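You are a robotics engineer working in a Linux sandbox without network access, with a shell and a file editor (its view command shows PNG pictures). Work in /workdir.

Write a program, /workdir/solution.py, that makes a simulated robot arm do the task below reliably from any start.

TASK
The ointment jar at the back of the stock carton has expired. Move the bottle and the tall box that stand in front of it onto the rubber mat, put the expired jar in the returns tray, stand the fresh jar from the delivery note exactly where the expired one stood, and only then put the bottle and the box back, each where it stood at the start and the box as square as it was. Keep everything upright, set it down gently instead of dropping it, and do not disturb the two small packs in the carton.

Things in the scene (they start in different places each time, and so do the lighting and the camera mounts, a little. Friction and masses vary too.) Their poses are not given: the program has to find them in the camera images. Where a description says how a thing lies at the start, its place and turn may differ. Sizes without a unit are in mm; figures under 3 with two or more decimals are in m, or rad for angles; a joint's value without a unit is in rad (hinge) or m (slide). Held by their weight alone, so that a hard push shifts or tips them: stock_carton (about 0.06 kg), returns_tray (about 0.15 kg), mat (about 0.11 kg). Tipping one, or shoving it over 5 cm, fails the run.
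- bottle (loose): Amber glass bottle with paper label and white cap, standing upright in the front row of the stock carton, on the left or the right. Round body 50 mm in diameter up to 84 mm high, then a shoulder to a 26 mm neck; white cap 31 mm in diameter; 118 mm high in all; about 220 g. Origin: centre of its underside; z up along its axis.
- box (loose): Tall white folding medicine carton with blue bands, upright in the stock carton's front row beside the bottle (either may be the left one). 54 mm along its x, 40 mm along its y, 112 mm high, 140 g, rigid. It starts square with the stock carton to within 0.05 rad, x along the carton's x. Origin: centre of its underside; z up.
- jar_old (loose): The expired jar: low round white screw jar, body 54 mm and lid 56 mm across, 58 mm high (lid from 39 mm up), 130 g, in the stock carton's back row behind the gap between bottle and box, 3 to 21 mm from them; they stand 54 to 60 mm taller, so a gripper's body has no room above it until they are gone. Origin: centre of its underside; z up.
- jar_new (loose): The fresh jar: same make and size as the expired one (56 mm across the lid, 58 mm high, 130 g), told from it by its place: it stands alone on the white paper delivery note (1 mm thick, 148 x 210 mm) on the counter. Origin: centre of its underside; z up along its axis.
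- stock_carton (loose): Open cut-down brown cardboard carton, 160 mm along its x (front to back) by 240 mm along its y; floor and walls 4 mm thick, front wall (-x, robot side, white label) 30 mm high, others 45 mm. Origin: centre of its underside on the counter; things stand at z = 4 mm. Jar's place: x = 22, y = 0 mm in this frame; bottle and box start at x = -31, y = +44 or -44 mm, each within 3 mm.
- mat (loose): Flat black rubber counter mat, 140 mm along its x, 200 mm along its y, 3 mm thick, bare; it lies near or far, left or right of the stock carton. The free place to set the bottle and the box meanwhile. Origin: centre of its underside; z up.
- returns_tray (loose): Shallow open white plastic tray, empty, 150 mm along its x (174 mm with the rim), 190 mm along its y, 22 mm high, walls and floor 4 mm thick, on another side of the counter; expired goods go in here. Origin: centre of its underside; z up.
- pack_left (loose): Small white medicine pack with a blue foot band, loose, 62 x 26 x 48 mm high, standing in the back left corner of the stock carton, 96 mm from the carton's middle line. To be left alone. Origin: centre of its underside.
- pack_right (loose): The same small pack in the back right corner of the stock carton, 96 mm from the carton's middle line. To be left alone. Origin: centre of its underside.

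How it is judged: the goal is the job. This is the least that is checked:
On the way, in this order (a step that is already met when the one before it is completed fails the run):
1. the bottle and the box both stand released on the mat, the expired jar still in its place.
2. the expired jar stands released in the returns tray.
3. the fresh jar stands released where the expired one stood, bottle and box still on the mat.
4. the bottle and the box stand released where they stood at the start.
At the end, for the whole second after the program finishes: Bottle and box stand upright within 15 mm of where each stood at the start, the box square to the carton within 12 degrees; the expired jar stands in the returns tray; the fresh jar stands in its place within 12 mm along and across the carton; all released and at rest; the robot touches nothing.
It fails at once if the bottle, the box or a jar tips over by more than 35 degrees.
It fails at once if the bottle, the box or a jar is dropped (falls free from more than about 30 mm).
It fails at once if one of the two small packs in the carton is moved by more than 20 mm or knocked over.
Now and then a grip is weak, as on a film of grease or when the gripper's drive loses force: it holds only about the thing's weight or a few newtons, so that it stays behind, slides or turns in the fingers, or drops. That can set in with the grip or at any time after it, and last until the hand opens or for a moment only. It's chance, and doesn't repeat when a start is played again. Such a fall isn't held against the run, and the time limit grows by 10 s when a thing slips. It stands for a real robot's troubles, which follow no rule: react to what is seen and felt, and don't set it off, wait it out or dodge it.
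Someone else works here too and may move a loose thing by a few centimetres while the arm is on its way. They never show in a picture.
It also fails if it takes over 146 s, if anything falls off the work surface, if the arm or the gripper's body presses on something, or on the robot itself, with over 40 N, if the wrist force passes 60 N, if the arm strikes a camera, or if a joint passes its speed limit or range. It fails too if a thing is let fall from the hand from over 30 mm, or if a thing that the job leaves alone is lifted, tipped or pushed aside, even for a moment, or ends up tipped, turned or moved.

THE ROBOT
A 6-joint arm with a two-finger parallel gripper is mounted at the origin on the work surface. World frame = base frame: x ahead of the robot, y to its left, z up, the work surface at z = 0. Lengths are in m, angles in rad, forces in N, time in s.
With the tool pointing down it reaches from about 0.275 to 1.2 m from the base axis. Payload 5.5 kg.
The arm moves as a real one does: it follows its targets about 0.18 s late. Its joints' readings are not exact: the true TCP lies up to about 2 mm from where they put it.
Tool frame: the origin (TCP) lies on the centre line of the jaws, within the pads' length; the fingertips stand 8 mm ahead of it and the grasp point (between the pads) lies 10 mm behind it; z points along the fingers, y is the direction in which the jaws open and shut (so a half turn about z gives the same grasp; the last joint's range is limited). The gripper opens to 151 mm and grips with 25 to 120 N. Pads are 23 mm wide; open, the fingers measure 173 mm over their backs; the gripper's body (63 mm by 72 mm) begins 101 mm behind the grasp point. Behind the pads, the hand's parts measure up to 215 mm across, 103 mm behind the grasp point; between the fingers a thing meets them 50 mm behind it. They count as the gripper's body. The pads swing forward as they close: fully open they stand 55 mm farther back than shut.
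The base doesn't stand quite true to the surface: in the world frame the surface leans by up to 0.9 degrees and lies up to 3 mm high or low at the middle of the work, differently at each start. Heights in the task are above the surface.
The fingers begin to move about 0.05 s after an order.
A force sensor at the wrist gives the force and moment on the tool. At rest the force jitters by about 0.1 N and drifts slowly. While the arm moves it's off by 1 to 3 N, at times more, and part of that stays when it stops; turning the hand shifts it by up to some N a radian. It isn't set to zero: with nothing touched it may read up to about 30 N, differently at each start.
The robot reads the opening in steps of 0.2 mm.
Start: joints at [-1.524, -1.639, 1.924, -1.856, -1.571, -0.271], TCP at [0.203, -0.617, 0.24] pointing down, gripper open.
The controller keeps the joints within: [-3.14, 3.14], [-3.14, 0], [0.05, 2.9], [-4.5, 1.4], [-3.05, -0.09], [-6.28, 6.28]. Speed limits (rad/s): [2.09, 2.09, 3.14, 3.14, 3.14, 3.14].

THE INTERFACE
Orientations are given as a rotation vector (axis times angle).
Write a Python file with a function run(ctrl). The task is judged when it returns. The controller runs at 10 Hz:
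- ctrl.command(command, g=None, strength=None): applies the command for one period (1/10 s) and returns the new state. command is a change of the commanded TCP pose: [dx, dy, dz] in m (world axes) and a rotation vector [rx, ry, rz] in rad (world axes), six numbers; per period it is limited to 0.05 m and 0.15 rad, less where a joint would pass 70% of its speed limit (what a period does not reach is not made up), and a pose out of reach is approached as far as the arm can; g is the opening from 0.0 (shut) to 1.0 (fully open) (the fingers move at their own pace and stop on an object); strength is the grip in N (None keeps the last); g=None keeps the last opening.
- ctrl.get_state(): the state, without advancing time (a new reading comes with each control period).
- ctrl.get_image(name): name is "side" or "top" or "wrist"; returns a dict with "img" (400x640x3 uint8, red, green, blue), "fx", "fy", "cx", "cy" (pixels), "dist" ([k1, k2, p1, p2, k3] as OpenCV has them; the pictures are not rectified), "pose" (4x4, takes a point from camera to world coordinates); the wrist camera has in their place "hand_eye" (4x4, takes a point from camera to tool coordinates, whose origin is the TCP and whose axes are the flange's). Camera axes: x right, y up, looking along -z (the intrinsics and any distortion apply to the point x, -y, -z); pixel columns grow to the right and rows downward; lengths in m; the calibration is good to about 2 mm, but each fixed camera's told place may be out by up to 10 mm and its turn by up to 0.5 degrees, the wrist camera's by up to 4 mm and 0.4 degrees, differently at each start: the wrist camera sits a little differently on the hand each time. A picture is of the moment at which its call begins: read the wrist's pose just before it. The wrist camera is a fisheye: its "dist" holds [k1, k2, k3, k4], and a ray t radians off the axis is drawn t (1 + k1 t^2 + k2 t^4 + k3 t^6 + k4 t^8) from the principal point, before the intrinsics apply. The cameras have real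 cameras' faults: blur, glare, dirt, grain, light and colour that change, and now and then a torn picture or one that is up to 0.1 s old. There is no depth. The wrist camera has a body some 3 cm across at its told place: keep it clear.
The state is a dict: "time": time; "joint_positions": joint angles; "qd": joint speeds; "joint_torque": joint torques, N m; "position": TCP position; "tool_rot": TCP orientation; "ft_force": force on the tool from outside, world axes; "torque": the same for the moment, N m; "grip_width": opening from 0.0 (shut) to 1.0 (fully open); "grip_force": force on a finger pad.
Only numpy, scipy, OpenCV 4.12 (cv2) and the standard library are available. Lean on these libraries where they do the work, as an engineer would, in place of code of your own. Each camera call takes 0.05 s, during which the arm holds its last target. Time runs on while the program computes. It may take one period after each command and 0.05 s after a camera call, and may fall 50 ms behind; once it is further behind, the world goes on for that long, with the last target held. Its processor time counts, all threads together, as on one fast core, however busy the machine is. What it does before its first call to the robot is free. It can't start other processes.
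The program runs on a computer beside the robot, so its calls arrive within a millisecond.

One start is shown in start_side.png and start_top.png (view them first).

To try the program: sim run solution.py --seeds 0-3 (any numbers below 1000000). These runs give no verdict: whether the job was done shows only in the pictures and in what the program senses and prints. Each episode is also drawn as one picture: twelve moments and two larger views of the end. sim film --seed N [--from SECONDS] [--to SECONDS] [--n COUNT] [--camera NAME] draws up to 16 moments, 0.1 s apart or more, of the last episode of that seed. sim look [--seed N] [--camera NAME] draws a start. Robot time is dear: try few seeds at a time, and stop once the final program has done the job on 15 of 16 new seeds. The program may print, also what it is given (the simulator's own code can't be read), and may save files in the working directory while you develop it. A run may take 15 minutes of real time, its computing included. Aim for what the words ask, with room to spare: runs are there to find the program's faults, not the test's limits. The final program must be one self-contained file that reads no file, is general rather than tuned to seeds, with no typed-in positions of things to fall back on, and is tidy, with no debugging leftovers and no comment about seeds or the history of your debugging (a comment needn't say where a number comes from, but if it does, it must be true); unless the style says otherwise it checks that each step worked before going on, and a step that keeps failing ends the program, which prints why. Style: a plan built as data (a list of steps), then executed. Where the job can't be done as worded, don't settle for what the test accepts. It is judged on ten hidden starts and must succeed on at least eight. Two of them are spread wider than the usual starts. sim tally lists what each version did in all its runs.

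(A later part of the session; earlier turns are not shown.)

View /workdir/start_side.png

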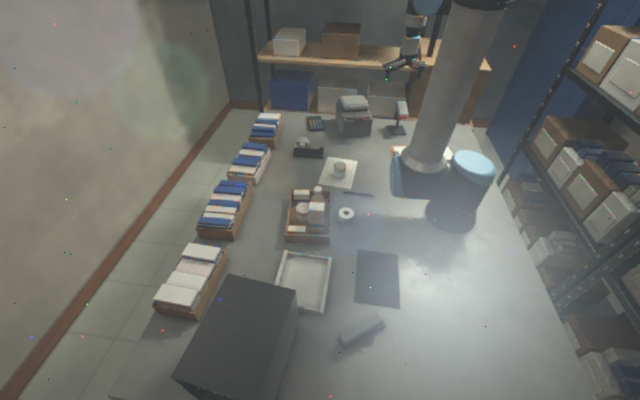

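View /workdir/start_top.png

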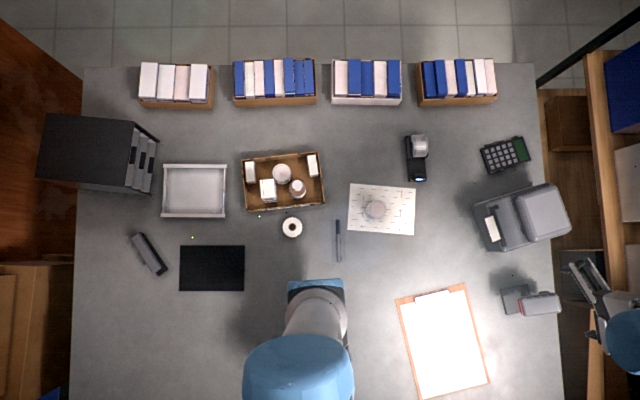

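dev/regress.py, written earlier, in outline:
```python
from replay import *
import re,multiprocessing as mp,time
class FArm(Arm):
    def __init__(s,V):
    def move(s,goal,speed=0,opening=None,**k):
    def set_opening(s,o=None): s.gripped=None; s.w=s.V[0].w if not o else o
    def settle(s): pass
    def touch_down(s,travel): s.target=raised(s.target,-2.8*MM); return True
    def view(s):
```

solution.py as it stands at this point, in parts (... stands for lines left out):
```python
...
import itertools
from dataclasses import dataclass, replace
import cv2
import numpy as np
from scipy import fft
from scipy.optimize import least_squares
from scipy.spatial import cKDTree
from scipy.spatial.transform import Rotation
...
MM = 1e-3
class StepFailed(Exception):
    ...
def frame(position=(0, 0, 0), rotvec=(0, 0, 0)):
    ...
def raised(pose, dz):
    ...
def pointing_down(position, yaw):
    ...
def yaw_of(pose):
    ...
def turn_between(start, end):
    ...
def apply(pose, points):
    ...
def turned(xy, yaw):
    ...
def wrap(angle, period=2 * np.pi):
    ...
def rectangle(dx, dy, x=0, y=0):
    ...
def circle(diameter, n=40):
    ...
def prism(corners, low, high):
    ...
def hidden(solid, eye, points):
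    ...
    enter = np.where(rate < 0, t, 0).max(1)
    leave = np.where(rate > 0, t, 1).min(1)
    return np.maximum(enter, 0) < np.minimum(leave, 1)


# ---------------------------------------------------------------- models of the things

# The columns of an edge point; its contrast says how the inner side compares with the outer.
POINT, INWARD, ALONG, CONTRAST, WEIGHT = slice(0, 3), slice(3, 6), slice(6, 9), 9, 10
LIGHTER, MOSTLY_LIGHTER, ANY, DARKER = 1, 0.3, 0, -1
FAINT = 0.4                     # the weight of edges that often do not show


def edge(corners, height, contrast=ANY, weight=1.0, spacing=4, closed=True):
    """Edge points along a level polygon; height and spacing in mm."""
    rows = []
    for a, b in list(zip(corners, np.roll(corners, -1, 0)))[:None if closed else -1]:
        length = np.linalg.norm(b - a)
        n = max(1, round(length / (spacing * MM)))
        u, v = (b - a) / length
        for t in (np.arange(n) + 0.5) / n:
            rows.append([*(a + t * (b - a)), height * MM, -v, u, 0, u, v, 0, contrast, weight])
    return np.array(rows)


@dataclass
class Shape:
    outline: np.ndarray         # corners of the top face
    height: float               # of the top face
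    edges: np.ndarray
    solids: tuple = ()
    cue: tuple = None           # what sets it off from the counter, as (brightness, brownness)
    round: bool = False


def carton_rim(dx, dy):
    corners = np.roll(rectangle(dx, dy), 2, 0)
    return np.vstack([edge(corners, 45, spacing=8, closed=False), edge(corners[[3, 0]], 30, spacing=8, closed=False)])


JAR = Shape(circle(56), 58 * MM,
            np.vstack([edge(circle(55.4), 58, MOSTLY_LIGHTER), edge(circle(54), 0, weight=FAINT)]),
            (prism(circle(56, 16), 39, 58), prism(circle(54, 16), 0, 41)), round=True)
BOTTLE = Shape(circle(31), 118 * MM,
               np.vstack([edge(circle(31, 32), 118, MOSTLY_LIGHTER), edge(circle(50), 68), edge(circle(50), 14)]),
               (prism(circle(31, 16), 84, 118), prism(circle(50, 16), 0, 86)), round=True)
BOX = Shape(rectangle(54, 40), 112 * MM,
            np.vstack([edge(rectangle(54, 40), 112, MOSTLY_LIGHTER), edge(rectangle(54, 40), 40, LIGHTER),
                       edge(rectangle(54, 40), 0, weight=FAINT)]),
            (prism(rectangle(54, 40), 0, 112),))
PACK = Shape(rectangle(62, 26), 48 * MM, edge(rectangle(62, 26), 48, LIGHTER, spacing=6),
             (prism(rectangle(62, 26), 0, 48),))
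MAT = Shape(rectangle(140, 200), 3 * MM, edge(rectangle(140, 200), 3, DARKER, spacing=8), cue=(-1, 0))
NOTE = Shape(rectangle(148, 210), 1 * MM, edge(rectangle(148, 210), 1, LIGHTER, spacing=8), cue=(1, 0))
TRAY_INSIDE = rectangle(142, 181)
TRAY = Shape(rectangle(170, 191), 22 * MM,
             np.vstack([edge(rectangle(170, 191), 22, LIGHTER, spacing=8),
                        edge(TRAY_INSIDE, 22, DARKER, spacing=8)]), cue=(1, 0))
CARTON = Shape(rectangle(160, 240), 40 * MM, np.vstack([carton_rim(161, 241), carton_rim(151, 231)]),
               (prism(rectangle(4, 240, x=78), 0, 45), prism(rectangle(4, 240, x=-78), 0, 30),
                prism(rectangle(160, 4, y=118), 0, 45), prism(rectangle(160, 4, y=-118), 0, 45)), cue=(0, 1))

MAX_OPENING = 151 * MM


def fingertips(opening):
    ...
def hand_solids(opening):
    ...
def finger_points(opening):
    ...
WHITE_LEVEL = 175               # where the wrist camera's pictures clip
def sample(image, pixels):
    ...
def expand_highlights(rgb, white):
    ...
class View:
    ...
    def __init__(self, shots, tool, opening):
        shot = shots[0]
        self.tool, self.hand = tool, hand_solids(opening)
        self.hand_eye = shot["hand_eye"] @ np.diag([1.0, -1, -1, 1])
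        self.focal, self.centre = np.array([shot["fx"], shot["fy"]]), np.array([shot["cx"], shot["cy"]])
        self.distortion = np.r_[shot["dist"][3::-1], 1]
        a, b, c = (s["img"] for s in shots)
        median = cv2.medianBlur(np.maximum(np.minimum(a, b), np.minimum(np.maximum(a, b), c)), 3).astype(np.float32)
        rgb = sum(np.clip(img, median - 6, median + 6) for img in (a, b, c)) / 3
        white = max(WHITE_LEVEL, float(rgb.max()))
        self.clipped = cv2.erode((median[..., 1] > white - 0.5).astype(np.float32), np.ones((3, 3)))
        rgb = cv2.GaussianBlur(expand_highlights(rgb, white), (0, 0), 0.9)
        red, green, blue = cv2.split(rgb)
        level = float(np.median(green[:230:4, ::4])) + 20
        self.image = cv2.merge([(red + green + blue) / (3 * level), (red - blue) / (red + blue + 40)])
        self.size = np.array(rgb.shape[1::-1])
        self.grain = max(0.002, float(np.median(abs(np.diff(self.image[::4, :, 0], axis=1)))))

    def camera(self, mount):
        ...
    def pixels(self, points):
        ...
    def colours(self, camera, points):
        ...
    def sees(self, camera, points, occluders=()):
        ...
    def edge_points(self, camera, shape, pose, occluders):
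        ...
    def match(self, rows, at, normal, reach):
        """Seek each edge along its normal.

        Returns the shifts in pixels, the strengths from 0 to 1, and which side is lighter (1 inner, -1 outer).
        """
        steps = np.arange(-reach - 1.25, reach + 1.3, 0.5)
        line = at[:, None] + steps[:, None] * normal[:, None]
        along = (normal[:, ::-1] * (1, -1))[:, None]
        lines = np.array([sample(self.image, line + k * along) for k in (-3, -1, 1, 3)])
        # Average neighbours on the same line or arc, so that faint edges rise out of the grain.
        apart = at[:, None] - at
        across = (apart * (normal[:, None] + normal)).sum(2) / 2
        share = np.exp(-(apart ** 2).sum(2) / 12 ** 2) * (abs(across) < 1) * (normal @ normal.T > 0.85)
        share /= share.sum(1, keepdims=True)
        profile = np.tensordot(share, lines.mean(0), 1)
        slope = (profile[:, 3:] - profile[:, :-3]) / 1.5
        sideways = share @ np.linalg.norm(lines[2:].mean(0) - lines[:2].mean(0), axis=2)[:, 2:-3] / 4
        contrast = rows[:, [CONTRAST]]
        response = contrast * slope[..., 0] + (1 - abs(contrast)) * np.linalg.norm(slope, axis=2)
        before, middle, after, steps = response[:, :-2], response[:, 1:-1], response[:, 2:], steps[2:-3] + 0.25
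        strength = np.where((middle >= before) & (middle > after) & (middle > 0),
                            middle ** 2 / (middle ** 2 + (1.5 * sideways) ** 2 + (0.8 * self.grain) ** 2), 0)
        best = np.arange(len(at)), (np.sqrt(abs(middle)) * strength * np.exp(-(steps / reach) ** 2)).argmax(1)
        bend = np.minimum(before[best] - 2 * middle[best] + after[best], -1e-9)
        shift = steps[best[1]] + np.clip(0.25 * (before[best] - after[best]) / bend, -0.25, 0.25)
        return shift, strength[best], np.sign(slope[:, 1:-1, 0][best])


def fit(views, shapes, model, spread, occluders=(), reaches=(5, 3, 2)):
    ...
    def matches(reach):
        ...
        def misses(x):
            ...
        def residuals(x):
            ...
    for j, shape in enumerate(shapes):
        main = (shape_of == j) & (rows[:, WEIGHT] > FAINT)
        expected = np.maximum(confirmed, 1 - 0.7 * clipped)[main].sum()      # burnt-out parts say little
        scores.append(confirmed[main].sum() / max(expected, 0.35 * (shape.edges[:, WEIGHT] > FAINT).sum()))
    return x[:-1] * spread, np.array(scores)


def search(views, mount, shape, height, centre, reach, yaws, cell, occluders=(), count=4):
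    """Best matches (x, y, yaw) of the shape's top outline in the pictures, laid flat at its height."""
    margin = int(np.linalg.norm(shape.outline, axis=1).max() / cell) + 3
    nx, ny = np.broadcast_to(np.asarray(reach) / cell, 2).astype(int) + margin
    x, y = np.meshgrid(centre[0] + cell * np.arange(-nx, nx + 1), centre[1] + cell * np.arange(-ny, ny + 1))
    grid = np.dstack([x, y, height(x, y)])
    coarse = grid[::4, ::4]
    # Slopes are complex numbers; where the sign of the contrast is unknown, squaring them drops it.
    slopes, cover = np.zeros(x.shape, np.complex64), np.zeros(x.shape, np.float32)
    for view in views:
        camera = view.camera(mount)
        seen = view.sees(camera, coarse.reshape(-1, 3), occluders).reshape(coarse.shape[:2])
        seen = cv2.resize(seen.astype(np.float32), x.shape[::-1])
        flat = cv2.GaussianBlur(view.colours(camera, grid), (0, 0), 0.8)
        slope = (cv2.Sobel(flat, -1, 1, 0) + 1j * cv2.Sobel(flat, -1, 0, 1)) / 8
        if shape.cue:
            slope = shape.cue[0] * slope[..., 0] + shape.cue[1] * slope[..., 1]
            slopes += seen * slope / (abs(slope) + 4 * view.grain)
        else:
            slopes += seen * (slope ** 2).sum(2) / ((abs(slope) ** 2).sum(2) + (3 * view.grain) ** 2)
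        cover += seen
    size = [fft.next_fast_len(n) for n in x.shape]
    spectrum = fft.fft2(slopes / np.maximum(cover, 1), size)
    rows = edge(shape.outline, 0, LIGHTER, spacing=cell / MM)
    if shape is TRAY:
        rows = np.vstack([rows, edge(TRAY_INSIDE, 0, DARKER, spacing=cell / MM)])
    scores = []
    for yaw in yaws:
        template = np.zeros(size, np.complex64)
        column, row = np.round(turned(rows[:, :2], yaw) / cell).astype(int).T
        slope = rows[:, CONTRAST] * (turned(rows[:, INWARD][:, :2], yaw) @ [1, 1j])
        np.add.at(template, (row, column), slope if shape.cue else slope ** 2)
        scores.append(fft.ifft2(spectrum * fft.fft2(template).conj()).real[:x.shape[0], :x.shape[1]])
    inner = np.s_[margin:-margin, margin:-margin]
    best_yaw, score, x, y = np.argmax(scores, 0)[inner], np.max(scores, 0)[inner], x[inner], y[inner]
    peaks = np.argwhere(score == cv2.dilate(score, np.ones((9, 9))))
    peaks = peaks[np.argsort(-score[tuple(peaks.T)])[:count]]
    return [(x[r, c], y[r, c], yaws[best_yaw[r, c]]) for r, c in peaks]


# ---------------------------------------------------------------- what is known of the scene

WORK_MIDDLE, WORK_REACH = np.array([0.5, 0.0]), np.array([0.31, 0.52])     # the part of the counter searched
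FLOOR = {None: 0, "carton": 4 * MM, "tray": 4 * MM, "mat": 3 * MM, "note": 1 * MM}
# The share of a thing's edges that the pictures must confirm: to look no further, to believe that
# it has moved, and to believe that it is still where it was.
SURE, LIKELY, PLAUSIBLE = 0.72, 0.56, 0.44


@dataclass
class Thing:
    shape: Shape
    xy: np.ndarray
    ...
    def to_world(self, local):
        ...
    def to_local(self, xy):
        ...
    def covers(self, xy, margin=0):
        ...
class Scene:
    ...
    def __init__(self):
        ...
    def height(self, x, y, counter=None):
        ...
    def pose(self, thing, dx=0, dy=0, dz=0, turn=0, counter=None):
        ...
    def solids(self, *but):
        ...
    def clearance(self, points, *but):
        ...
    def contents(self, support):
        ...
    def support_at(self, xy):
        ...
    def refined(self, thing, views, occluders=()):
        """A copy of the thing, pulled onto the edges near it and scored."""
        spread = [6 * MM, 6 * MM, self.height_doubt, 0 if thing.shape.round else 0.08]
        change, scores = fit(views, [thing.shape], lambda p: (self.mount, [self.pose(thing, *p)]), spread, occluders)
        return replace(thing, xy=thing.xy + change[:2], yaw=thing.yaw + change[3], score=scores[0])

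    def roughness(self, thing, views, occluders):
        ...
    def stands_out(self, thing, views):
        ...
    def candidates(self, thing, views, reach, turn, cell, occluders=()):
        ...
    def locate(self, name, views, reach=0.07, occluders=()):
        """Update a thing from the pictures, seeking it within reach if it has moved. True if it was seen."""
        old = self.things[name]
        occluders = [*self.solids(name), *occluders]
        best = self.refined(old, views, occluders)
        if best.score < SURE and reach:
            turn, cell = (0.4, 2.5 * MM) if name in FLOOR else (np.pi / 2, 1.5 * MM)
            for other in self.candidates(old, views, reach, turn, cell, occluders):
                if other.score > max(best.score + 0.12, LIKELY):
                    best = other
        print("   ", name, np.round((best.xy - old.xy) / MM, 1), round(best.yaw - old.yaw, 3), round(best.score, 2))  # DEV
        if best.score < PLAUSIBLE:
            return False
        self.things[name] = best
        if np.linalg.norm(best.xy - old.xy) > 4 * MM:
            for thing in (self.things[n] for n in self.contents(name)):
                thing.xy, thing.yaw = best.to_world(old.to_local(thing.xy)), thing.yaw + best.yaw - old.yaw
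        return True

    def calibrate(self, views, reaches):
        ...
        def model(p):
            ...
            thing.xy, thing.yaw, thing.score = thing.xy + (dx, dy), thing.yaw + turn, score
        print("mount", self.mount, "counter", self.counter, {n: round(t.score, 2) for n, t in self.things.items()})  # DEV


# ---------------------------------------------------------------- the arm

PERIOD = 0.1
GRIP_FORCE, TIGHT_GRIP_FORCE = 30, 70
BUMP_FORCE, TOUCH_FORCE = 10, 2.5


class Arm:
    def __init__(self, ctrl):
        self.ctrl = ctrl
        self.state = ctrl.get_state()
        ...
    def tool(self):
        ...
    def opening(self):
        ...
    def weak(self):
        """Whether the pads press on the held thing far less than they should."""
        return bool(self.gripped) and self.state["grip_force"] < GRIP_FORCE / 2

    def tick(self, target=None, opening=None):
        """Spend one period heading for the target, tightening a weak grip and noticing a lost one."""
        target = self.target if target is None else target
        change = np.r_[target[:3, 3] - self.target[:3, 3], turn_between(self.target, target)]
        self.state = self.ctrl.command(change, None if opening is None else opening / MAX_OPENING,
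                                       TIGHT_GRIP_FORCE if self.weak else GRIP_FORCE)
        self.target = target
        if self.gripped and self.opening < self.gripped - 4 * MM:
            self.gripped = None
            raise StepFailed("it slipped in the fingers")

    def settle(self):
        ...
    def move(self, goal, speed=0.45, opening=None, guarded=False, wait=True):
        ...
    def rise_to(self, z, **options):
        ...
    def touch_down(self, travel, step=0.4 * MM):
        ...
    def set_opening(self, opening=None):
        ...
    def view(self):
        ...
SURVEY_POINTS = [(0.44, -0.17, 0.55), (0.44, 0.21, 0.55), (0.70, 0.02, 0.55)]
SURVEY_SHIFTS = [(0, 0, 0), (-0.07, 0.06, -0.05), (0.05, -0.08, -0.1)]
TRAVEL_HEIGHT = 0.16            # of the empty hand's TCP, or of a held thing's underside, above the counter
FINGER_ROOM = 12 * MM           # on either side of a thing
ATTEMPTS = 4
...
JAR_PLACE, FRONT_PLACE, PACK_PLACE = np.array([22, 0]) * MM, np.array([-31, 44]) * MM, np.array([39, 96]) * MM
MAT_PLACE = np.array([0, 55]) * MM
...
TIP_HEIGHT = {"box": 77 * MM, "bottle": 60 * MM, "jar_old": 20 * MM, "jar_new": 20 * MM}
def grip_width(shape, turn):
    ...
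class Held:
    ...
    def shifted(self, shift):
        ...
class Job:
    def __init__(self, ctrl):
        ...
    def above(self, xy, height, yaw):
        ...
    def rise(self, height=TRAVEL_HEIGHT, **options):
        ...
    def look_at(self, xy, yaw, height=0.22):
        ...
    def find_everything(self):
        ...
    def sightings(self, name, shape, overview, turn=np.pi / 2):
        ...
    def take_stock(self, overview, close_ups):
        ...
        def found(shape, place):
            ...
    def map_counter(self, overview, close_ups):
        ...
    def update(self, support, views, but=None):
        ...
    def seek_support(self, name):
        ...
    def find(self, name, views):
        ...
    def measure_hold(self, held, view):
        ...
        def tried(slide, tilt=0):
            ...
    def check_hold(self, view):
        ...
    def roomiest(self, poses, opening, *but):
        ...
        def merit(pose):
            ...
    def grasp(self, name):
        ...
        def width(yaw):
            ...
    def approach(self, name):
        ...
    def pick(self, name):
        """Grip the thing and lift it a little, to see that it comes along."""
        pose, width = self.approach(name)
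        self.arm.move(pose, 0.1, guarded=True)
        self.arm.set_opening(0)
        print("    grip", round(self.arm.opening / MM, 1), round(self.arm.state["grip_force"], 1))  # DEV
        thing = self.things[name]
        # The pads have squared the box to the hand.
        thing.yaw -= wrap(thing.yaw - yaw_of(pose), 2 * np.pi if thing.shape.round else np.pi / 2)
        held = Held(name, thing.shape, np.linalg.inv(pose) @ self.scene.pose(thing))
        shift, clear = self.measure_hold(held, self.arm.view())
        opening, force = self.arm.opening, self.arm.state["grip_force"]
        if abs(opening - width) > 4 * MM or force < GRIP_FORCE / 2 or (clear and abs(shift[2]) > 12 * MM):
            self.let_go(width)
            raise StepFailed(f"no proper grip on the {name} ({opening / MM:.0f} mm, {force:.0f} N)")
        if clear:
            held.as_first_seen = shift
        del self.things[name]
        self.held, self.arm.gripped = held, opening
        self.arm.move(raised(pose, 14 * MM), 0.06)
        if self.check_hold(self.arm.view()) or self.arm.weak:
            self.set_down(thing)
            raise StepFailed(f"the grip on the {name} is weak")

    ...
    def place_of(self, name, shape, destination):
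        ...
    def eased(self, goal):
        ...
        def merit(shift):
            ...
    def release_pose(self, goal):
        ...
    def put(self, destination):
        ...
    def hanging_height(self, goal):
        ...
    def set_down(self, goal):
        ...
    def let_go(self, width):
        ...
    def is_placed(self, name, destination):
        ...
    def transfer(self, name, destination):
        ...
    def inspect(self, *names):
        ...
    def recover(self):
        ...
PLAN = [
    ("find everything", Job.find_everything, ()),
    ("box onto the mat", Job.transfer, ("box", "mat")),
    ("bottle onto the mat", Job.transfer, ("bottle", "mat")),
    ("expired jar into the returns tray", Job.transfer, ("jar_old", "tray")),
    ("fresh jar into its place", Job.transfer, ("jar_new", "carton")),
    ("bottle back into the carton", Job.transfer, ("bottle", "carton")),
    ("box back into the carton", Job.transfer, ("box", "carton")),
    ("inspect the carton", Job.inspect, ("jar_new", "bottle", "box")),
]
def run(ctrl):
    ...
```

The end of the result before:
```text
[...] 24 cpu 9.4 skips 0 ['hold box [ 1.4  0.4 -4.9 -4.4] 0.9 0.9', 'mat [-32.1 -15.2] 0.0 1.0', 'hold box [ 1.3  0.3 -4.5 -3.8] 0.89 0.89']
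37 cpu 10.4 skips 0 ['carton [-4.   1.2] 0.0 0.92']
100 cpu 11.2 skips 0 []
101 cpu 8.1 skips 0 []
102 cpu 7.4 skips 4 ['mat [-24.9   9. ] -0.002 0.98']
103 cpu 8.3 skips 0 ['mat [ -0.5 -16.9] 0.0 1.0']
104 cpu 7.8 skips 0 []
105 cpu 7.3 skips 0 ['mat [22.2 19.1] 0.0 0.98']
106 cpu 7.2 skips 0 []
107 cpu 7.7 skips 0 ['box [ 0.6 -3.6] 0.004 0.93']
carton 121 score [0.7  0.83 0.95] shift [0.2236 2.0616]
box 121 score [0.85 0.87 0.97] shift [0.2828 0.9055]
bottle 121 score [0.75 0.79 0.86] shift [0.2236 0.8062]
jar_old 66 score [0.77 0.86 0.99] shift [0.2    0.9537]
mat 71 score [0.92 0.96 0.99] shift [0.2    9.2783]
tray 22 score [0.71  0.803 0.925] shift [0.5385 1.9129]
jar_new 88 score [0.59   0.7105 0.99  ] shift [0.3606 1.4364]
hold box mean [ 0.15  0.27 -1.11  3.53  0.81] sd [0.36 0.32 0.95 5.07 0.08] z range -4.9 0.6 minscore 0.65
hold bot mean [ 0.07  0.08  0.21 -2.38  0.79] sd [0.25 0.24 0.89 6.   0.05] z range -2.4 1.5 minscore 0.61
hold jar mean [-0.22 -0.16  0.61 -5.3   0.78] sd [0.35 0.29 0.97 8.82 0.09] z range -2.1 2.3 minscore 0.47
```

```bash
cd /workdir/dev; cat > stress.py <<'E'
from regress import *
import copy
orig=Scene.locate
def go(n):
    res=[]; rng=np.random.default_rng(int(n))
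    def locate(self,name,views,reach=0.07,occluders=()):
        ok=orig(self,name,views,reach,occluders)
        if ok and reach>=.07:
            true=self.things[name]
            for k in range(2):
                c=copy.copy(self); c.things={a:replace(b) for a,b in self.things.items()}
                a=rng.uniform(0,6.28) if k else rng.integers(4)*np.pi/2+true.yaw; d=rng.uniform(.008,.045)
                dv=d*np.array([np.cos(a),np.sin(a)])
                for m in [name]+c.contents(name): c.things[m].xy=c.things[m].xy+dv
                c.things[name].yaw+=rng.normal(0,.1)*k
                with quiet(): o=orig(c,name,views,reach,occluders)
                e=np.linalg.norm(c.things[name].xy-true.xy)
                res.append((name,'lost' if not o else 'ok' if e<.0025 else 'WRONG',n,round(views[0].t,1),round(e/MM),round(d/MM),round(c.things[name].score,2),round(true.score,2)))
        return ok
    Scene.locate=locate; one(n); return res
if __name__=='__main__':
    with mp.Pool(4) as p: R=sum(p.map(go,sys.argv[1:]),[])
    from collections import Counter
    print(sorted(Counter(r[:2] for r in R).items()))
    for r in R:
        if r[1]!='ok': print(r)
E
export OMP_NUM_THREADS=1 OPENBLAS_NUM_THREADS=1; python3 stress.py 0 24 37 100 101 102 103 104 105 106 107
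```

```text
[(('bottle', 'lost'), 4), (('bottle', 'ok'), 216), (('box', 'WRONG'), 13), (('box', 'lost'), 4), (('box', 'ok'), 203), (('carton', 'WRONG'), 84), (('carton', 'lost'), 10), (('carton', 'ok'), 148), (('jar_new', 'WRONG'), 2), (('jar_new', 'lost'), 6), (('jar_new', 'ok'), 168), (('jar_old', 'WRONG'), 1), (('jar_old', 'lost'), 1), (('jar_old', 'ok'), 108), (('mat', 'WRONG'), 2), (('mat', 'ok'), 140), (('tray', 'WRONG'), 2), (('tray', 'ok'), 42)]
('carton', 'WRONG', '0', 12.2, 18, 18, 0.7, 0.96)
('box', 'WRONG', '0', 39.7, 111, 35, 0.58, 0.9)
('box', 'WRONG', '0', 39.7, 6, 9, 0.45, 0.9)
('carton', 'WRONG', '0', 45.9, 26, 26, 0.73, 0.99)
('carton', 'WRONG', '0', 45.9, 5, 42, 0.75, 0.99)
('tray', 'WRONG', '0', 54.0, 15, 17, 0.58, 0.71)
('jar_old', 'WRONG', '0', 57.5, 57, 16, 0.74, 0.77)
('jar_old', 'lost', '0', 57.5, 29, 29, 0.77, 0.77)
('jar_new', 'lost', '0', 61.5, 39, 39, 0.7, 0.7)
('carton', 'WRONG', '0', 69.2, 6, 8, 0.78, 0.96)
('carton', 'WRONG', '0', 69.2, 7, 32, 0.82, 0.96)
('box', 'lost', '0', 75.5, 40, 40, 0.96, 0.96)
('box', 'lost', '0', 75.5, 21, 21, 0.96, 0.96)
('carton', 'WRONG', '0', 82.6, 5, 23, 0.65, 0.91)
('carton', 'WRONG', '0', 97.3, 13, 14, 0.68, 0.96)
('carton', 'WRONG', '0', 98.7, 36, 38, 0.54, 0.94)
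('carton', 'WRONG', '24', 32.4, 5, 17, 0.83, 0.99)
('carton', 'WRONG', '24', 32.4, 3, 37, 0.76, 0.99)
('box', 'WRONG', '24', 39.1, 12, 12, 0.74, 0.98)
('carton', 'WRONG', '24', 46.5, 32, 30, 0.53, 0.98)
('carton', 'WRONG', '24', 68.3, 4, 14, 0.87, 0.98)
('carton', 'WRONG', '24', 70.0, 7, 21, 0.77, 0.99)
('carton', 'WRONG', '24', 70.0, 42, 41, 0.63, 0.99)
('carton', 'WRONG', '24', 82.1, 19, 18, 0.77, 0.98)
('carton', 'WRONG', '24', 83.4, 3, 40, 0.87, 0.99)
('carton', 'WRONG', '24', 83.4, 3, 19, 0.85, 0.99)
('carton', 'WRONG', '24', 96.7, 28, 27, 0.64, 0.94)
('carton', 'WRONG', '24', 103.5, 29, 33, 0.57, 0.98)
('carton', 'WRONG', '37', 17.6, 5, 44, 0.77, 0.94)
('mat', 'WRONG', '37', 26.1, 4, 9, 0.86, 1.0)
('carton', 'WRONG', '37', 32.1, 37, 35, 0.54, 0.86)
('carton', 'lost', '37', 32.1, 12, 12, 0.86, 0.86)
('carton', 'WRONG', '37', 47.0, 36, 38, 0.7, 0.95)
('carton', 'WRONG', '37', 47.0, 4, 22, 0.68, 0.95)
('tray', 'WRONG', '37', 53.7, 10, 14, 0.79, 0.88)
('jar_new', 'lost', '37', 62.0, 17, 17, 0.83, 0.83)
('jar_new', 'lost', '37', 62.0, 40, 40, 0.83, 0.83)
('carton', 'WRONG', '37', 67.7, 5, 13, 0.71, 0.98)
('carton', 'WRONG', '37', 69.4, 5, 42, 0.89, 0.92)
('carton', 'lost', '37', 69.4, 28, 28, 0.92, 0.92)
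('box', 'WRONG', '37', 75.5, 18, 23, 0.75, 0.97)
('carton', 'WRONG', '37', 82.8, 33, 32, 0.58, 0.83)
('carton', 'WRONG', '37', 82.8, 3, 34, 0.61, 0.83)
('carton', 'WRONG', '37', 84.0, 31, 35, 0.48, 0.88)
('box', 'WRONG', '37', 91.9, 3, 38, 0.7, 0.86)
('box', 'WRONG', '37', 104.6, 7, 12, 0.72, 0.97)
('mat', 'WRONG', '100', 23.0, 5, 9, 0.73, 1.0)
('carton', 'WRONG', '100', 30.4, 18, 30, 0.67, 0.85)
('carton', 'lost', '100', 30.4, 29, 29, 0.85, 0.85)
('carton', 'WRONG', '100', 45.0, 11, 10, 0.77, 0.93)
('carton', 'lost', '100', 45.0, 18, 18, 0.93, 0.93)
('jar_new', 'lost', '100', 58.8, 21, 21, 0.76, 0.76)
('carton', 'WRONG', '100', 66.0, 42, 41, 0.6, 0.99)
('carton', 'WRONG', '100', 67.6, 5, 41, 0.91, 0.97)
('carton', 'WRONG', '100', 67.6, 5, 44, 0.91, 0.97)
('carton', 'WRONG', '100', 80.7, 5, 37, 0.73, 0.91)
('carton', 'WRONG', '100', 95.6, 5, 31, 0.7, 0.88)
('carton', 'WRONG', '101', 16.5, 5, 16, 0.66, 0.92)
('carton', 'WRONG', '101', 30.3, 5, 30, 0.85, 0.96)
('carton', 'WRONG', '101', 30.3, 4, 37, 0.77, 0.96)
('carton', 'WRONG', '101', 45.3, 30, 30, 0.66, 0.98)
('carton', 'WRONG', '101', 66.7, 18, 19, 0.68, 0.97)
('carton', 'WRONG', '101', 68.4, 42, 42, 0.63, 0.94)
('carton', 'WRONG', '101', 68.4, 7, 15, 0.64, 0.94)
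('carton', 'WRONG', '101', 81.7, 12, 11, 0.59, 0.98)
('carton', 'WRONG', '101', 83.1, 4, 44, 0.82, 0.96)
('carton', 'WRONG', '101', 83.1, 4, 28, 0.81, 0.96)
('box', 'WRONG', '102', 40.5, 10, 37, 0.88, 0.98)
('carton', 'WRONG', '102', 47.1, 13, 14, 0.68, 0.96)
('carton', 'WRONG', '102', 47.1, 4, 28, 0.73, 0.96)
('carton', 'WRONG', '102', 77.2, 4, 23, 0.87, 0.99)
('carton', 'WRONG', '102', 77.2, 4, 14, 0.92, 0.99)
('carton', 'WRONG', '102', 78.9, 5, 19, 0.92, 0.99)
('carton', 'WRONG', '102', 78.9, 5, 16, 0.92, 0.99)
('box', 'WRONG', '102', 85.3, 9, 36, 0.85, 0.98)
('box', 'lost', '102', 85.3, 44, 44, 0.98, 0.98)
('carton', 'WRONG', '102', 93.9, 31, 33, 0.67, 0.99)
('carton', 'lost', '102', 93.9, 19, 19, 0.99, 0.99)
('box', 'WRONG', '103', 28.1, 7, 9, 0.73, 0.97)
('carton', 'WRONG', '103', 45.1, 13, 12, 0.82, 0.95)
('carton', 'WRONG', '103', 45.1, 4, 23, 0.77, 0.95)
('jar_new', 'WRONG', '103', 60.5, 5, 18, 0.57, 0.61)
('jar_new', 'lost', '103', 60.5, 21, 21, 0.61, 0.61)
('carton', 'WRONG', '103', 67.9, 18, 19, 0.67, 0.99)
('carton', 'WRONG', '103', 67.9, 5, 27, 0.94, 0.99)
('box', 'WRONG', '104', 15.5, 18, 15, 0.8, 0.96)
('box', 'WRONG', '104', 26.9, 18, 21, 0.8, 0.98)
('carton', 'WRONG', '104', 42.6, 21, 20, 0.45, 0.98)
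('carton', 'WRONG', '104', 42.6, 5, 21, 0.66, 0.98)
('carton', 'lost', '104', 65.8, 22, 22, 0.96, 0.96)
('carton', 'WRONG', '104', 67.4, 5, 44, 0.94, 0.98)
('carton', 'WRONG', '104', 67.4, 5, 13, 0.9, 0.98)
('box', 'lost', '104', 73.0, 15, 15, 0.97, 0.97)
('bottle', 'lost', '105', 16.2, 15, 15, 0.91, 0.91)
('bottle', 'lost', '105', 16.2, 27, 27, 0.91, 0.91)
('box', 'WRONG', '105', 40.3, 9, 9, 0.74, 0.98)
('carton', 'WRONG', '105', 47.7, 5, 9, 0.78, 0.87)
('carton', 'lost', '105', 47.7, 35, 35, 0.87, 0.87)
('carton', 'WRONG', '105', 74.1, 20, 22, 0.68, 0.87)
('carton', 'WRONG', '105', 74.1, 5, 29, 0.88, 0.87)
('bottle', 'lost', '105', 102.3, 16, 16, 0.92, 0.92)
('bottle', 'lost', '105', 102.3, 19, 19, 0.92, 0.92)
('carton', 'WRONG', '106', 12.5, 9, 9, 0.57, 0.83)
('carton', 'lost', '106', 12.5, 20, 20, 0.83, 0.83)
('carton', 'WRONG', '106', 15.9, 18, 20, 0.56, 0.94)
('carton', 'lost', '106', 15.9, 11, 11, 0.94, 0.94)
('carton', 'WRONG', '106', 29.9, 18, 17, 0.59, 0.95)
('box', 'WRONG', '106', 36.6, 15, 17, 0.75, 0.99)
('carton', 'WRONG', '106', 44.5, 44, 25, 0.58, 0.93)
('carton', 'WRONG', '106', 44.5, 4, 24, 0.76, 0.93)
('carton', 'WRONG', '106', 68.5, 5, 23, 0.96, 0.99)
('carton', 'WRONG', '106', 68.5, 7, 27, 0.79, 0.99)
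('carton', 'WRONG', '106', 81.6, 24, 23, 0.59, 0.8)
('carton', 'lost', '106', 81.6, 43, 43, 0.8, 0.8)
('carton', 'WRONG', '106', 97.8, 17, 17, 0.71, 0.98)
('carton', 'WRONG', '107', 12.6, 3, 26, 0.79, 0.7)
('carton', 'WRONG', '107', 12.6, 3, 26, 0.79, 0.7)
('carton', 'WRONG', '107', 30.0, 5, 41, 0.71, 0.87)
('carton', 'WRONG', '107', 44.1, 4, 12, 0.83, 0.86)
('carton', 'WRONG', '107', 44.1, 4, 32, 0.83, 0.86)
('jar_new', 'WRONG', '107', 59.1, 5, 42, 0.6, 0.68)
('jar_new', 'lost', '107', 59.1, 27, 27, 0.68, 0.68)
('carton', 'WRONG', '107', 65.0, 4, 43, 0.98, 0.99)
('carton', 'WRONG', '107', 66.7, 5, 28, 0.91, 0.93)
('carton', 'WRONG', '107', 66.7, 5, 36, 0.95, 0.93)
('carton', 'WRONG', '107', 79.8, 35, 36, 0.72, 0.87)
('carton', 'WRONG', '107', 79.8, 5, 33, 0.68, 0.87)
('carton', 'WRONG', '107', 81.3, 31, 30, 0.79, 0.9)
('carton', 'WRONG', '107', 101.0, 5, 9, 0.75, 0.88)
```

```bash
cd /workdir; python3 - <<'E'
s=open('solution.py').read()
def R(a,b,n=1):
    global s
    assert s.count(a)>=1,a
    s=s.replace(a,b)
def between(a,b,new):
    global s
    i=s.index(a); j=s.index(b,i); s=s[:i]+new+s[j:]
between("# The columns of an edge point","FAINT = 0.4",'''# The columns of an edge point. Its contrast is the step in (brightness, brownness) from the outer
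# side to the inner; the shorter that is, the more a step of any other kind counts as well.
POINT, INWARD, ALONG, CONTRAST, WEIGHT = slice(0, 3), slice(3, 6), slice(6, 9), slice(9, 11), 11
LIGHTER, DARKER, BROWNER, ANY = (1, 0), (-1, 0), (0, 1), (0, 0)
MOSTLY_LIGHTER, MOSTLY_DARKER = (0.3, 0), (-0.5, 0)
''')
R("u, v, 0, contrast, weight]","u, v, 0, *contrast, weight]")
R("# what sets it off from the counter, as (brightness, brownness)","# the contrast that sets it off from the counter")
between("def carton_rim","JAR = Shape",'''def carton_rim(dx, dy, contrast):
    corners = np.roll(rectangle(dx, dy), 2, 0)
    return np.vstack([edge(corners, 45, contrast, spacing=10, closed=False),
                      edge(corners[[3, 0]], 30, contrast, spacing=10, closed=False)])


''')
R("CARTON = Shape(rectangle(160, 240), 40 * MM, np.vstack([carton_rim(161, 241), carton_rim(151, 231)]),","CARTON = Shape(rectangle(160, 240), 40 * MM,\n               np.vstack([carton_rim(160, 240, BROWNER), carton_rim(151.5, 231.5, MOSTLY_DARKER)]),")
R("cue=(0, 1)","cue=BROWNER"); R("cue=(1, 0)","cue=LIGHTER"); R("cue=(-1, 0)","cue=DARKER")
R("""        contrast = rows[:, [CONTRAST]]
        response = contrast * slope[..., 0] + (1 - abs(contrast)) * np.linalg.norm(slope, axis=2)
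""","""        contrast = rows[:, None, CONTRAST]
        response = (contrast * slope).sum(2) + (1 - abs(contrast).sum(2)) * np.linalg.norm(slope, axis=2)
""")
R("slope = rows[:, CONTRAST] * (turned(rows[:, INWARD][:, :2], yaw) @ [1, 1j])","slope = rows[:, CONTRAST].sum(1) * (turned(rows[:, INWARD][:, :2], yaw) @ [1, 1j])")
R("if shape is TRAY:","if shape.outline is TRAY.outline:")
R("SURE, LIKELY, PLAUSIBLE = 0.72,","SURE, LIKELY, PLAUSIBLE = 0.92,")
between("    def locate(self","        print(",'''    def laden(self, name):
        """The thing's shape with all that stands on it; the packs, which stay put, lend it their edges."""
        shape = self.things[name].shape
        solids, edges = list(shape.solids), [shape.edges]
        for rider in (self.things[n] for n in self.contents(name)):
            pose = np.linalg.inv(self.pose(self.things[name])) @ self.pose(rider)
            for solid in rider.shape.solids:
                normals = solid[:, :3] @ pose[:3, :3].T
                solids.append(np.c_[normals, solid[:, 3] + normals @ pose[:3, 3]])
            if rider.shape is PACK:
                rows = PACK.edges
                edges.append(np.c_[apply(pose, rows[:, POINT]), rows[:, INWARD] @ pose[:3, :3].T,
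                                   rows[:, ALONG] @ pose[:3, :3].T, rows[:, CONTRAST], rows[:, WEIGHT]])
        return replace(shape, solids=tuple(solids), edges=np.vstack(edges))

    def locate(self, name, views, reach=0.07, occluders=()):
        """Update a thing from the pictures, seeking it within reach if it has moved. True if it was seen."""
        old = self.things[name]
        sought = replace(old, shape=self.laden(name)) if self.contents(name) else old
        occluders = [*self.solids(name, *self.contents(name)), *occluders]
        best = self.refined(sought, views, occluders)
        if best.score < SURE:
            turn, cell = (0.4, 2.5 * MM) if old.shape.cue else (np.pi / 2, 1.5 * MM)
            others = self.candidates(sought, views, reach, turn, cell, occluders)
            other = max(others, key=lambda thing: thing.score, default=best)
            if other.score > max(0.75 * best.score + 0.25, LIKELY):
                best = other
        best.shape = old.shape
''')
R("""        if np.linalg.norm(best.xy - old.xy) > 4 * MM:
            for thing in (self.things[n] for n in self.contents(name)):
                thing.xy, thing.yaw = best.to_world(old.to_local(thing.xy)), thing.yaw + best.yaw - old.yaw
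""","""        for rider in (self.things[n] for n in self.contents(name)):
            rider.xy, rider.yaw = best.to_world(old.to_local(rider.xy)), rider.yaw + best.yaw - old.yaw
""")
R("occluders=(), count=4):","occluders=(), count=5):")
# a weak drive does not answer to a higher grip order
R("GRIP_FORCE, TIGHT_GRIP_FORCE = 30, 70\nBUMP_FORCE, TOUCH_FORCE = 10, 2.5","GRIP_FORCE, WEAK_GRIP_FORCE, BUMP_FORCE, TOUCH_FORCE = 30, 22, 10, 2.5")
R(""",
                                       TIGHT_GRIP_FORCE if self.weak else GRIP_FORCE)""",", GRIP_FORCE)")
R("tightening a weak grip and noticing a lost one","and notice if the held thing is lost")
R("< GRIP_FORCE / 2","< WEAK_GRIP_FORCE")
open('solution.py','w').write(s)
E
cd dev; export OMP_NUM_THREADS=1 OPENBLAS_NUM_THREADS=1; python3 regress.py 0 24 37 100 101 102 103 104 105 106 107; python3 stress.py 0 24 37 100 101 102 103 104 105 106 107 | grep -v "'lost', '"
```

```text
0 cpu 10.6 skips 0 []
24 cpu 12.5 skips 0 ['hold box [ 1.   0.2 -4.7 -8.6] 0.89 0.89', 'mat [-32.2 -15.8] 0.0 1.0', 'hold box [ 1.   0.1 -4.3 -7.9] 0.89 0.89']
37 cpu 11.6 skips 0 ['carton [-3.6  0.4] 0.009 0.85']
100 cpu 11.9 skips 0 []
101 cpu 11.0 skips 0 []
102 cpu 11.2 skips 4 ['mat [-24.9   9.1] -0.002 0.98']
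103 cpu 11.1 skips 0 ['mat [ -0.7 -16.6] 0.001 1.0']
104 cpu 12.6 skips 0 []
105 cpu 11.0 skips 0 ['mat [22.1 19.1] 0.0 0.98']
106 cpu 12.9 skips 0 []
107 cpu 11.4 skips 0 []
carton 121 score [0.71 0.76 0.87] shift [0.3    1.4422]
box 121 score [0.85 0.88 0.97] shift [0.3162 0.9487]
bottle 121 score [0.75 0.8  0.86] shift [0.3162 0.9487]
jar_old 66 score [0.77   0.8575 0.99  ] shift [0.2236 1.1575]
mat 71 score [0.92  0.955 0.99 ] shift [0.2    9.1934]
tray 22 score [0.74   0.8035 0.935 ] shift [0.6724 1.9093]
jar_new 88 score [0.6  0.68 0.99] shift [0.4123 1.7685]
hold box mean [ 0.04  0.23 -1.04  1.68  0.81] sd [0.35 0.33 0.94 5.05 0.08] z range -4.7 0.7 minscore 0.64
hold bot mean [-0.06  0.04  0.33 -4.36  0.79] sd [0.3  0.27 0.9  5.66 0.05] z range -2.2 1.8 minscore 0.6
hold jar mean [-0.3  -0.2   0.73 -6.02  0.78] sd [0.35 0.31 0.95 9.2  0.09] z range -1.8 2.5 minscore 0.47
[(('bottle', 'lost'), 3), (('bottle', 'ok'), 217), (('box', 'WRONG'), 4), (('box', 'lost'), 3), (('box', 'ok'), 213), (('carton', 'WRONG'), 15), (('carton', 'lost'), 28), (('carton', 'ok'), 199), (('jar_new', 'WRONG'), 2), (('jar_new', 'lost'), 7), (('jar_new', 'ok'), 167), (('jar_old', 'WRONG'), 2), (('jar_old', 'ok'), 108), (('mat', 'ok'), 142), (('tray', 'ok'), 44)]
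('box', 'WRONG', '0', 39.7, 113, 35, 0.58, 0.9)
('box', 'WRONG', '0', 39.7, 6, 9, 0.45, 0.9)
('carton', 'WRONG', '0', 45.9, 30, 26, 0.53, 0.93)
('jar_old', 'WRONG', '0', 57.5, 57, 16, 0.74, 0.77)
('jar_old', 'WRONG', '0', 57.5, 57, 29, 0.72, 0.77)
('carton', 'WRONG', '0', 69.2, 6, 8, 0.66, 0.81)
('carton', 'WRONG', '0', 69.2, 6, 32, 0.69, 0.81)
('carton', 'WRONG', '24', 68.3, 4, 42, 0.61, 0.91)
('carton', 'WRONG', '24', 70.0, 22, 21, 0.51, 0.92)
('carton', 'WRONG', '37', 69.4, 6, 42, 0.63, 0.82)
('carton', 'WRONG', '37', 69.4, 6, 28, 0.57, 0.82)
('box', 'WRONG', '37', 91.9, 3, 38, 0.7, 0.86)
('carton', 'WRONG', '100', 67.6, 6, 41, 0.67, 0.77)
('carton', 'WRONG', '100', 67.6, 6, 44, 0.65, 0.77)
('carton', 'WRONG', '101', 45.3, 4, 30, 0.57, 0.79)
('carton', 'WRONG', '102', 78.9, 5, 19, 0.64, 0.79)
('box', 'WRONG', '102', 85.3, 9, 36, 0.84, 0.98)
('jar_new', 'WRONG', '103', 60.5, 5, 18, 0.57, 0.63)
('carton', 'WRONG', '104', 42.6, 4, 21, 0.62, 0.78)
('carton', 'WRONG', '104', 67.4, 3, 44, 0.6, 0.8)
('carton', 'WRONG', '106', 44.5, 3, 25, 0.57, 0.83)
('jar_new', 'WRONG', '107', 59.1, 5, 42, 0.58, 0.68)
('carton', 'WRONG', '107', 66.7, 5, 28, 0.72, 0.74)
```

```bash
cd /workdir/dev; cat > t9.py <<'E'
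from regress import *
orig=Scene.locate; A=[]
def locate(self,name,views,reach=.07,occluders=()):
    ok=orig(self,name,views,reach,occluders)
    if name=='carton' and views[0].t>14:
        v=views[0]; sh=self.laden(name); P=self.pose(self.things[name])
        rows,at,nr=v.edge_points(v.camera(self.mount),sh,P,[*occluders,(P,sh.solids)])
        s,st,_=v.match(rows,at,nr,3)
        for r,a,b in zip(rows,s,st): A.append((tuple(r[CONTRAST]),tuple(np.round(r[3:5]).astype(int)),a,b))
        if 40<v.t<48 and abs(v.tool[2,3]-.16)<.02:
            c=self.candidates(replace(self.things[name],shape=sh),views,.07,.4,2.5*MM,occluders); print([(np.round((k.xy-self.things[name].xy)/MM,1),round(k.yaw-self.things[name].yaw,2),round(k.score,2)) for k in c],file=sys.stderr)
    return ok
Scene.locate=locate
for n in (0,37,100,101,104,107): one(n)
for k in sorted(set(a[:2] for a in A)):
    v=np.array([a[2:] for a in A if a[:2]==k]); print(k,len(v),'shift',np.percentile(v[:,0],[10,50,90]).round(2),'strength',v[:,1].mean().round(2))
E
python3 t9.py 2>&1 | sed 's/array//g;s/np.int64//g;s/np.float64//g'
```

```text
[(([0., 0.]), -0.0, 0.93), (([12.6, 44.2]), -0.0, 0.33), (([ -2.2, -30.9]), -0.0, 0.36), (([17. , 65.2]), -0.0, 0.27)]
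[(([3.4, 0.7]), -0.01, 0.63), (([-3. , 42.6]), 0.02, 0.3), (([  5.5, -45.2]), -0.03, 0.15), (([  3.3, -15.3]), -0.02, 0.28), (([-6.3, 70.5]), 0.0, 0.39)]
[(([ 3.6, -0.6]), -0.0, 0.61), (([ -5.9, -48.5]), -0.0, 0.23), (([11.7, 44.1]), 0.0, 0.28), (([ 4.3, 14.3]), 0.02, 0.3), (([16.1, 67.9]), -0.0, 0.21)]
[(([-0.,  0.]), -0.0, 0.79), (([  4.4, -47.2]), -0.02, 0.19), (([ 2.2, 37.7]), 0.01, 0.27), (([ 0.9, 70.2]), 0.01, 0.2)]
[(([ 3.5, -0.5]), -0.0, 0.59), (([ -4.1, -48.4]), -0.0, 0.29), (([ 9.3, 37. ]), 0.0, 0.32), (([12.9, 66.5]), 0.02, 0.24)]
[(([ 1.6, -0.4]), 0.02, 0.7), (([  5.6, -46.2]), -0.03, 0.22), (([-2.9, 44.2]), 0.02, 0.29), (([-3.3, 69.1]), 0.0, 0.18)]
((-0.5, 0.0), (-1, 0)) 1380 shift [-0.27  0.33  1.36] strength 0.98
((-0.5, 0.0), (0, -1)) 773 shift [-0.75 -0.21  0.08] strength 1.0
((-0.5, 0.0), (0, 1)) 797 shift [-0.41 -0.07  0.31] strength 0.97
((-0.5, 0.0), (1, 0)) 541 shift [-0.41 -0.12  0.11] strength 0.93
((0.0, 1.0), (-1, 0)) 1440 shift [-3.25 -1.72  0.48] strength 0.8
((0.0, 1.0), (0, -1)) 815 shift [-1.78 -0.61  0.1 ] strength 0.98
((0.0, 1.0), (0, 1)) 847 shift [-1.2  -0.42  0.09] strength 0.98
((0.0, 1.0), (1, 0)) 542 shift [-1.02 -0.48  0.18] strength 0.82
((1.0, 0.0), (-1, 0)) 480 shift [-1.06 -0.43 -0.  ] strength 0.99
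((1.0, 0.0), (0, -1)) 1174 shift [-1.07 -0.16  0.14] strength 0.96
((1.0, 0.0), (0, 1)) 1181 shift [-0.6  -0.23  0.04] strength 0.98
((1.0, 0.0), (1, 0)) 441 shift [-0.99 -0.56 -0.33] strength 0.99
```

```bash
cd /workdir; python3 - <<'E'
s=open('solution.py').read()
def R(a,b,n=1):
    global s
    assert s.count(a)>=1,a
    s=s.replace(a,b)
R("cv2.merge([(red + green + blue) / (3 * level), (red - blue) / (red + blue + 40)])","cv2.merge([(red + green + blue) / 3, (red - blue) / 1.5]) / level")
R("rectangle(160, 240), 40 * MM","rectangle(160, 240), 44 * MM")
R("spread, occluders)\n        return replace(thing, xy","spread, occluders,\n                             reaches=(8, 4, 2, 2) if thing.shape.cue else (5, 3, 2))\n        return replace(thing, xy")
open('solution.py','w').write(s)
E
cd dev; export OMP_NUM_THREADS=1 OPENBLAS_NUM_THREADS=1; python3 t9.py 2>&1 | sed 's/array//g;s/np.int64//g;s/np.float64//g'; python3 regress.py 0 24 37 100 101 102 103 104 105 106 107; python3 stress.py 0 24 37 100 101 102 103 104 105 106 107 | grep -v "'lost', '"; grep -h "^carton \[(" ../data/replay*.txt | sed 's/array//g'
```

```text
[(([0., 0.]), -0.0, 0.95), (([ 8.3, 42.2]), 0.0, 0.47), (([ -6. , -30.1]), 0.0, 0.57), (([ 3. , 15.3]), -0.0, 0.6), (([12.7, 64.6]), 0.0, 0.43)]
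[(([0., 0.]), 0.0, 0.94), (([  3.7, -46.3]), -0.0, 0.41), (([-3.5, 38.5]), 0.0, 0.52), (([-1.5, 16.4]), 0.0, 0.55), (([  1.2, -15.7]), 0.0, 0.53)]
[(([ 0., -0.]), -0.0, 0.84), (([ -7.8, -45.4]), -0.0, 0.39), (([ 9. , 44.6]), 0.0, 0.47), (([ -5.2, -30.7]), -0.0, 0.44), (([ 3.4, 15.5]), -0.0, 0.43)]
[(([0., 0.]), -0.0, 0.96), (([  2. , -43.5]), 0.0, 0.45), (([-0.8, 30.1]), 0.0, 0.49), (([  1.5, -30.4]), 0.0, 0.5), (([-2.1, 66. ]), 0.0, 0.4)]
[(([ 0., -0.]), -0.0, 0.84), (([ -6.9, -48. ]), 0.0, 0.35), (([ 5.3, 30.6]), 0.0, 0.49), (([10.4, 65.6]), 0.0, 0.36), (([ 2.7, 14.5]), 0.0, 0.46)]
[(([ 0., -0.]), -0.0, 0.84), (([  3.4, -35.1]), -0.0, 0.37), (([  4.5, -47.3]), -0.0, 0.35), (([-3.9, 43.7]), 0.0, 0.36), (([-1.3, 15.4]), -0.0, 0.41)]
((-0.5, 0.0), (-1, 0)) 1380 shift [-0.23  0.39  1.46] strength 0.98
((-0.5, 0.0), (0, -1)) 774 shift [-0.63 -0.18  0.1 ] strength 1.0
((-0.5, 0.0), (0, 1)) 796 shift [-0.46 -0.07  0.24] strength 0.98
((-0.5, 0.0), (1, 0)) 541 shift [-0.4  -0.15  0.07] strength 0.93
((0.0, 1.0), (-1, 0)) 1440 shift [-1.64 -0.8   0.27] strength 0.93
((0.0, 1.0), (0, -1)) 814 shift [-0.85 -0.39  0.07] strength 0.99
((0.0, 1.0), (0, 1)) 846 shift [-0.58 -0.25  0.07] strength 0.99
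((0.0, 1.0), (1, 0)) 543 shift [-0.95 -0.5   0.12] strength 0.85
((1.0, 0.0), (-1, 0)) 480 shift [-1.09 -0.38  0.13] strength 0.99
((1.0, 0.0), (0, -1)) 1174 shift [-1.16 -0.16  0.13] strength 0.96
((1.0, 0.0), (0, 1)) 1181 shift [-0.59 -0.19  0.04] strength 0.98
((1.0, 0.0), (1, 0)) 441 shift [-0.96 -0.63 -0.39] strength 0.99
0 cpu 11.5 skips 0 []
24 cpu 10.9 skips 0 ['hold box [ 1.1  0.3 -4.8 -8.5] 0.88 0.88', 'mat [-32.1 -15.6] 0.0 1.0', 'hold box [ 1.1  0.2 -4.4 -7.8] 0.89 0.89']
37 cpu 11.9 skips 0 []
100 cpu 11.2 skips 0 []
101 cpu 9.9 skips 0 []
102 cpu 12.9 skips 4 ['mat [-25.1   9.1] -0.002 0.98']
103 cpu 11.0 skips 0 ['mat [ -0.7 -16.6] 0.0 1.0']
104 cpu 10.4 skips 0 []
105 cpu 12.7 skips 0 ['carton [-3.7 -0.2] 0.005 0.85', 'mat [22.1 19.1] 0.0 0.98']
106 cpu 13.1 skips 0 []
107 cpu 14.1 skips 0 []
carton 121 score [0.82 0.84 0.94] shift [0.2828 2.0248]
box 121 score [0.85 0.88 0.97] shift [0.3    1.1402]
bottle 121 score [0.75 0.79 0.86] shift [0.3    1.0817]
jar_old 66 score [0.77   0.8575 0.99  ] shift [0.2236 1.0898]
mat 71 score [0.92 0.96 0.99] shift [0.2236 9.09  ]
tray 22 score [0.69  0.775 0.935] shift [0.6581 2.107 ]
jar_new 88 score [0.6   0.687 0.99 ] shift [0.3384 1.7049]
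hold box mean [ 0.03  0.24 -1.03  2.02  0.81] sd [0.37 0.35 0.96 5.18 0.08] z range -4.8 0.8 minscore 0.65
hold bot mean [-0.07  0.05  0.31 -4.34  0.79] sd [0.31 0.27 0.92 5.62 0.05] z range -2.2 1.8 minscore 0.6
hold jar mean [-0.32 -0.19  0.74 -5.68  0.78] sd [0.35 0.32 0.96 9.14 0.09] z range -2.0 2.4 minscore 0.47
[(('bottle', 'lost'), 3), (('bottle', 'ok'), 217), (('box', 'WRONG'), 4), (('box', 'lost'), 4), (('box', 'ok'), 212), (('carton', 'WRONG'), 4), (('carton', 'lost'), 7), (('carton', 'ok'), 231), (('jar_new', 'WRONG'), 1), (('jar_new', 'lost'), 8), (('jar_new', 'ok'), 167), (('jar_old', 'WRONG'), 2), (('jar_old', 'ok'), 108), (('mat', 'ok'), 142), (('tray', 'WRONG'), 1), (('tray', 'ok'), 43)]
('box', 'WRONG', '0', 39.7, 111, 35, 0.57, 0.9)
('box', 'WRONG', '0', 39.7, 6, 9, 0.45, 0.9)
('tray', 'WRONG', '0', 54.0, 12, 17, 0.63, 0.69)
('jar_old', 'WRONG', '0', 57.5, 57, 16, 0.74, 0.77)
('jar_old', 'WRONG', '0', 57.5, 57, 29, 0.71, 0.77)
('carton', 'WRONG', '0', 69.2, 7, 8, 0.61, 0.91)
('carton', 'WRONG', '24', 70.0, 22, 21, 0.51, 0.97)
('box', 'WRONG', '37', 91.9, 3, 38, 0.68, 0.86)
('box', 'WRONG', '102', 85.3, 9, 36, 0.82, 0.98)
('jar_new', 'WRONG', '103', 60.5, 5, 18, 0.57, 0.61)
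('carton', 'WRONG', '105', 74.1, 5, 22, 0.69, 0.92)
('carton', 'WRONG', '107', 66.7, 5, 28, 0.69, 0.82)
carton [(([0.609, 0.077]), -0.18, 0.71), (([0.603, 0.047]), -0.18, 0.47), (([0.737, 0.105]), 0.07, 0.14), (([ 0.592, -0.018]), -0.17, 0.3)]
carton [(([ 0.672, -0.031]), -0.18, 0.72), (([ 0.667, -0.063]), -0.18, 0.45), (([0.739, 0.108]), 0.01, 0.16), (([ 0.717, -0.039]), -0.18, 0.36), (([0.691, 0.072]), -0.18, 0.34)]
carton [(([0.602, 0.021]), 0.05, 0.63), (([0.594, 0.046]), 0.06, 0.37), (([ 0.603, -0.015]), 0.05, 0.33), (([ 0.606, -0.081]), 0.04, 0.27), (([ 0.604, -0.12 ]), -0.0, 0.16)]
carton [(([ 0.679, -0.032]), -0.07, 0.69), (([ 0.681, -0.005]), -0.06, 0.49), (([ 0.677, -0.065]), -0.07, 0.4), (([ 0.741, -0.035]), -0.04, 0.38), (([0.684, 0.043]), -0.06, 0.36)]
carton [(([0.659, 0.034]), 0.15, 0.67), (([0.662, 0.013]), 0.16, 0.42), (([0.74 , 0.095]), 0.03, 0.16), (([0.741, 0.046]), 0.14, 0.32), (([ 0.673, -0.062]), 0.16, 0.28)]
carton [(([0.645, 0.005]), -0.14, 0.68), (([0.649, 0.033]), -0.14, 0.43), (([ 0.64 , -0.028]), -0.14, 0.38), (([ 0.631, -0.094]), -0.14, 0.27), (([0.74 , 0.146]), 0.04, 0.14)]
carton [(([ 0.617, -0.001]), 0.02, 0.6), (([0.745, 0.105]), 0.05, 0.23), (([ 0.619, -0.104]), 0.02, 0.26), (([ 0.742, -0.003]), -0.03, 0.26)]
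carton [(([0.641, 0.044]), -0.01, 0.62), (([0.641, 0.011]), -0.0, 0.42), (([0.641, 0.066]), -0.01, 0.38), (([0.642, 0.12 ]), -0.01, 0.25), (([ 0.641, -0.062]), -0.01, 0.28)]
carton [(([ 0.676, -0.012]), 0.11, 0.69), (([ 0.679, -0.045]), 0.11, 0.45), (([ 0.748, -0.005]), 0.08, 0.39), (([ 0.721, -0.007]), 0.11, 0.37), (([0.663, 0.105]), 0.1, 0.27)]
carton [(([0.678, 0.01 ]), -0.09, 0.77), (([ 0.675, -0.025]), -0.09, 0.54), (([0.68 , 0.032]), -0.09, 0.55), (([ 0.672, -0.067]), -0.08, 0.41), (([0.739, 0.149]), -0.02, 0.22)]
carton [(([ 0.617, -0.038]), 0.08, 0.69), (([ 0.62 , -0.074]), 0.09, 0.38), (([0.609, 0.059]), 0.09, 0.28), (([ 0.628, -0.136]), 0.09, 0.37)]
```

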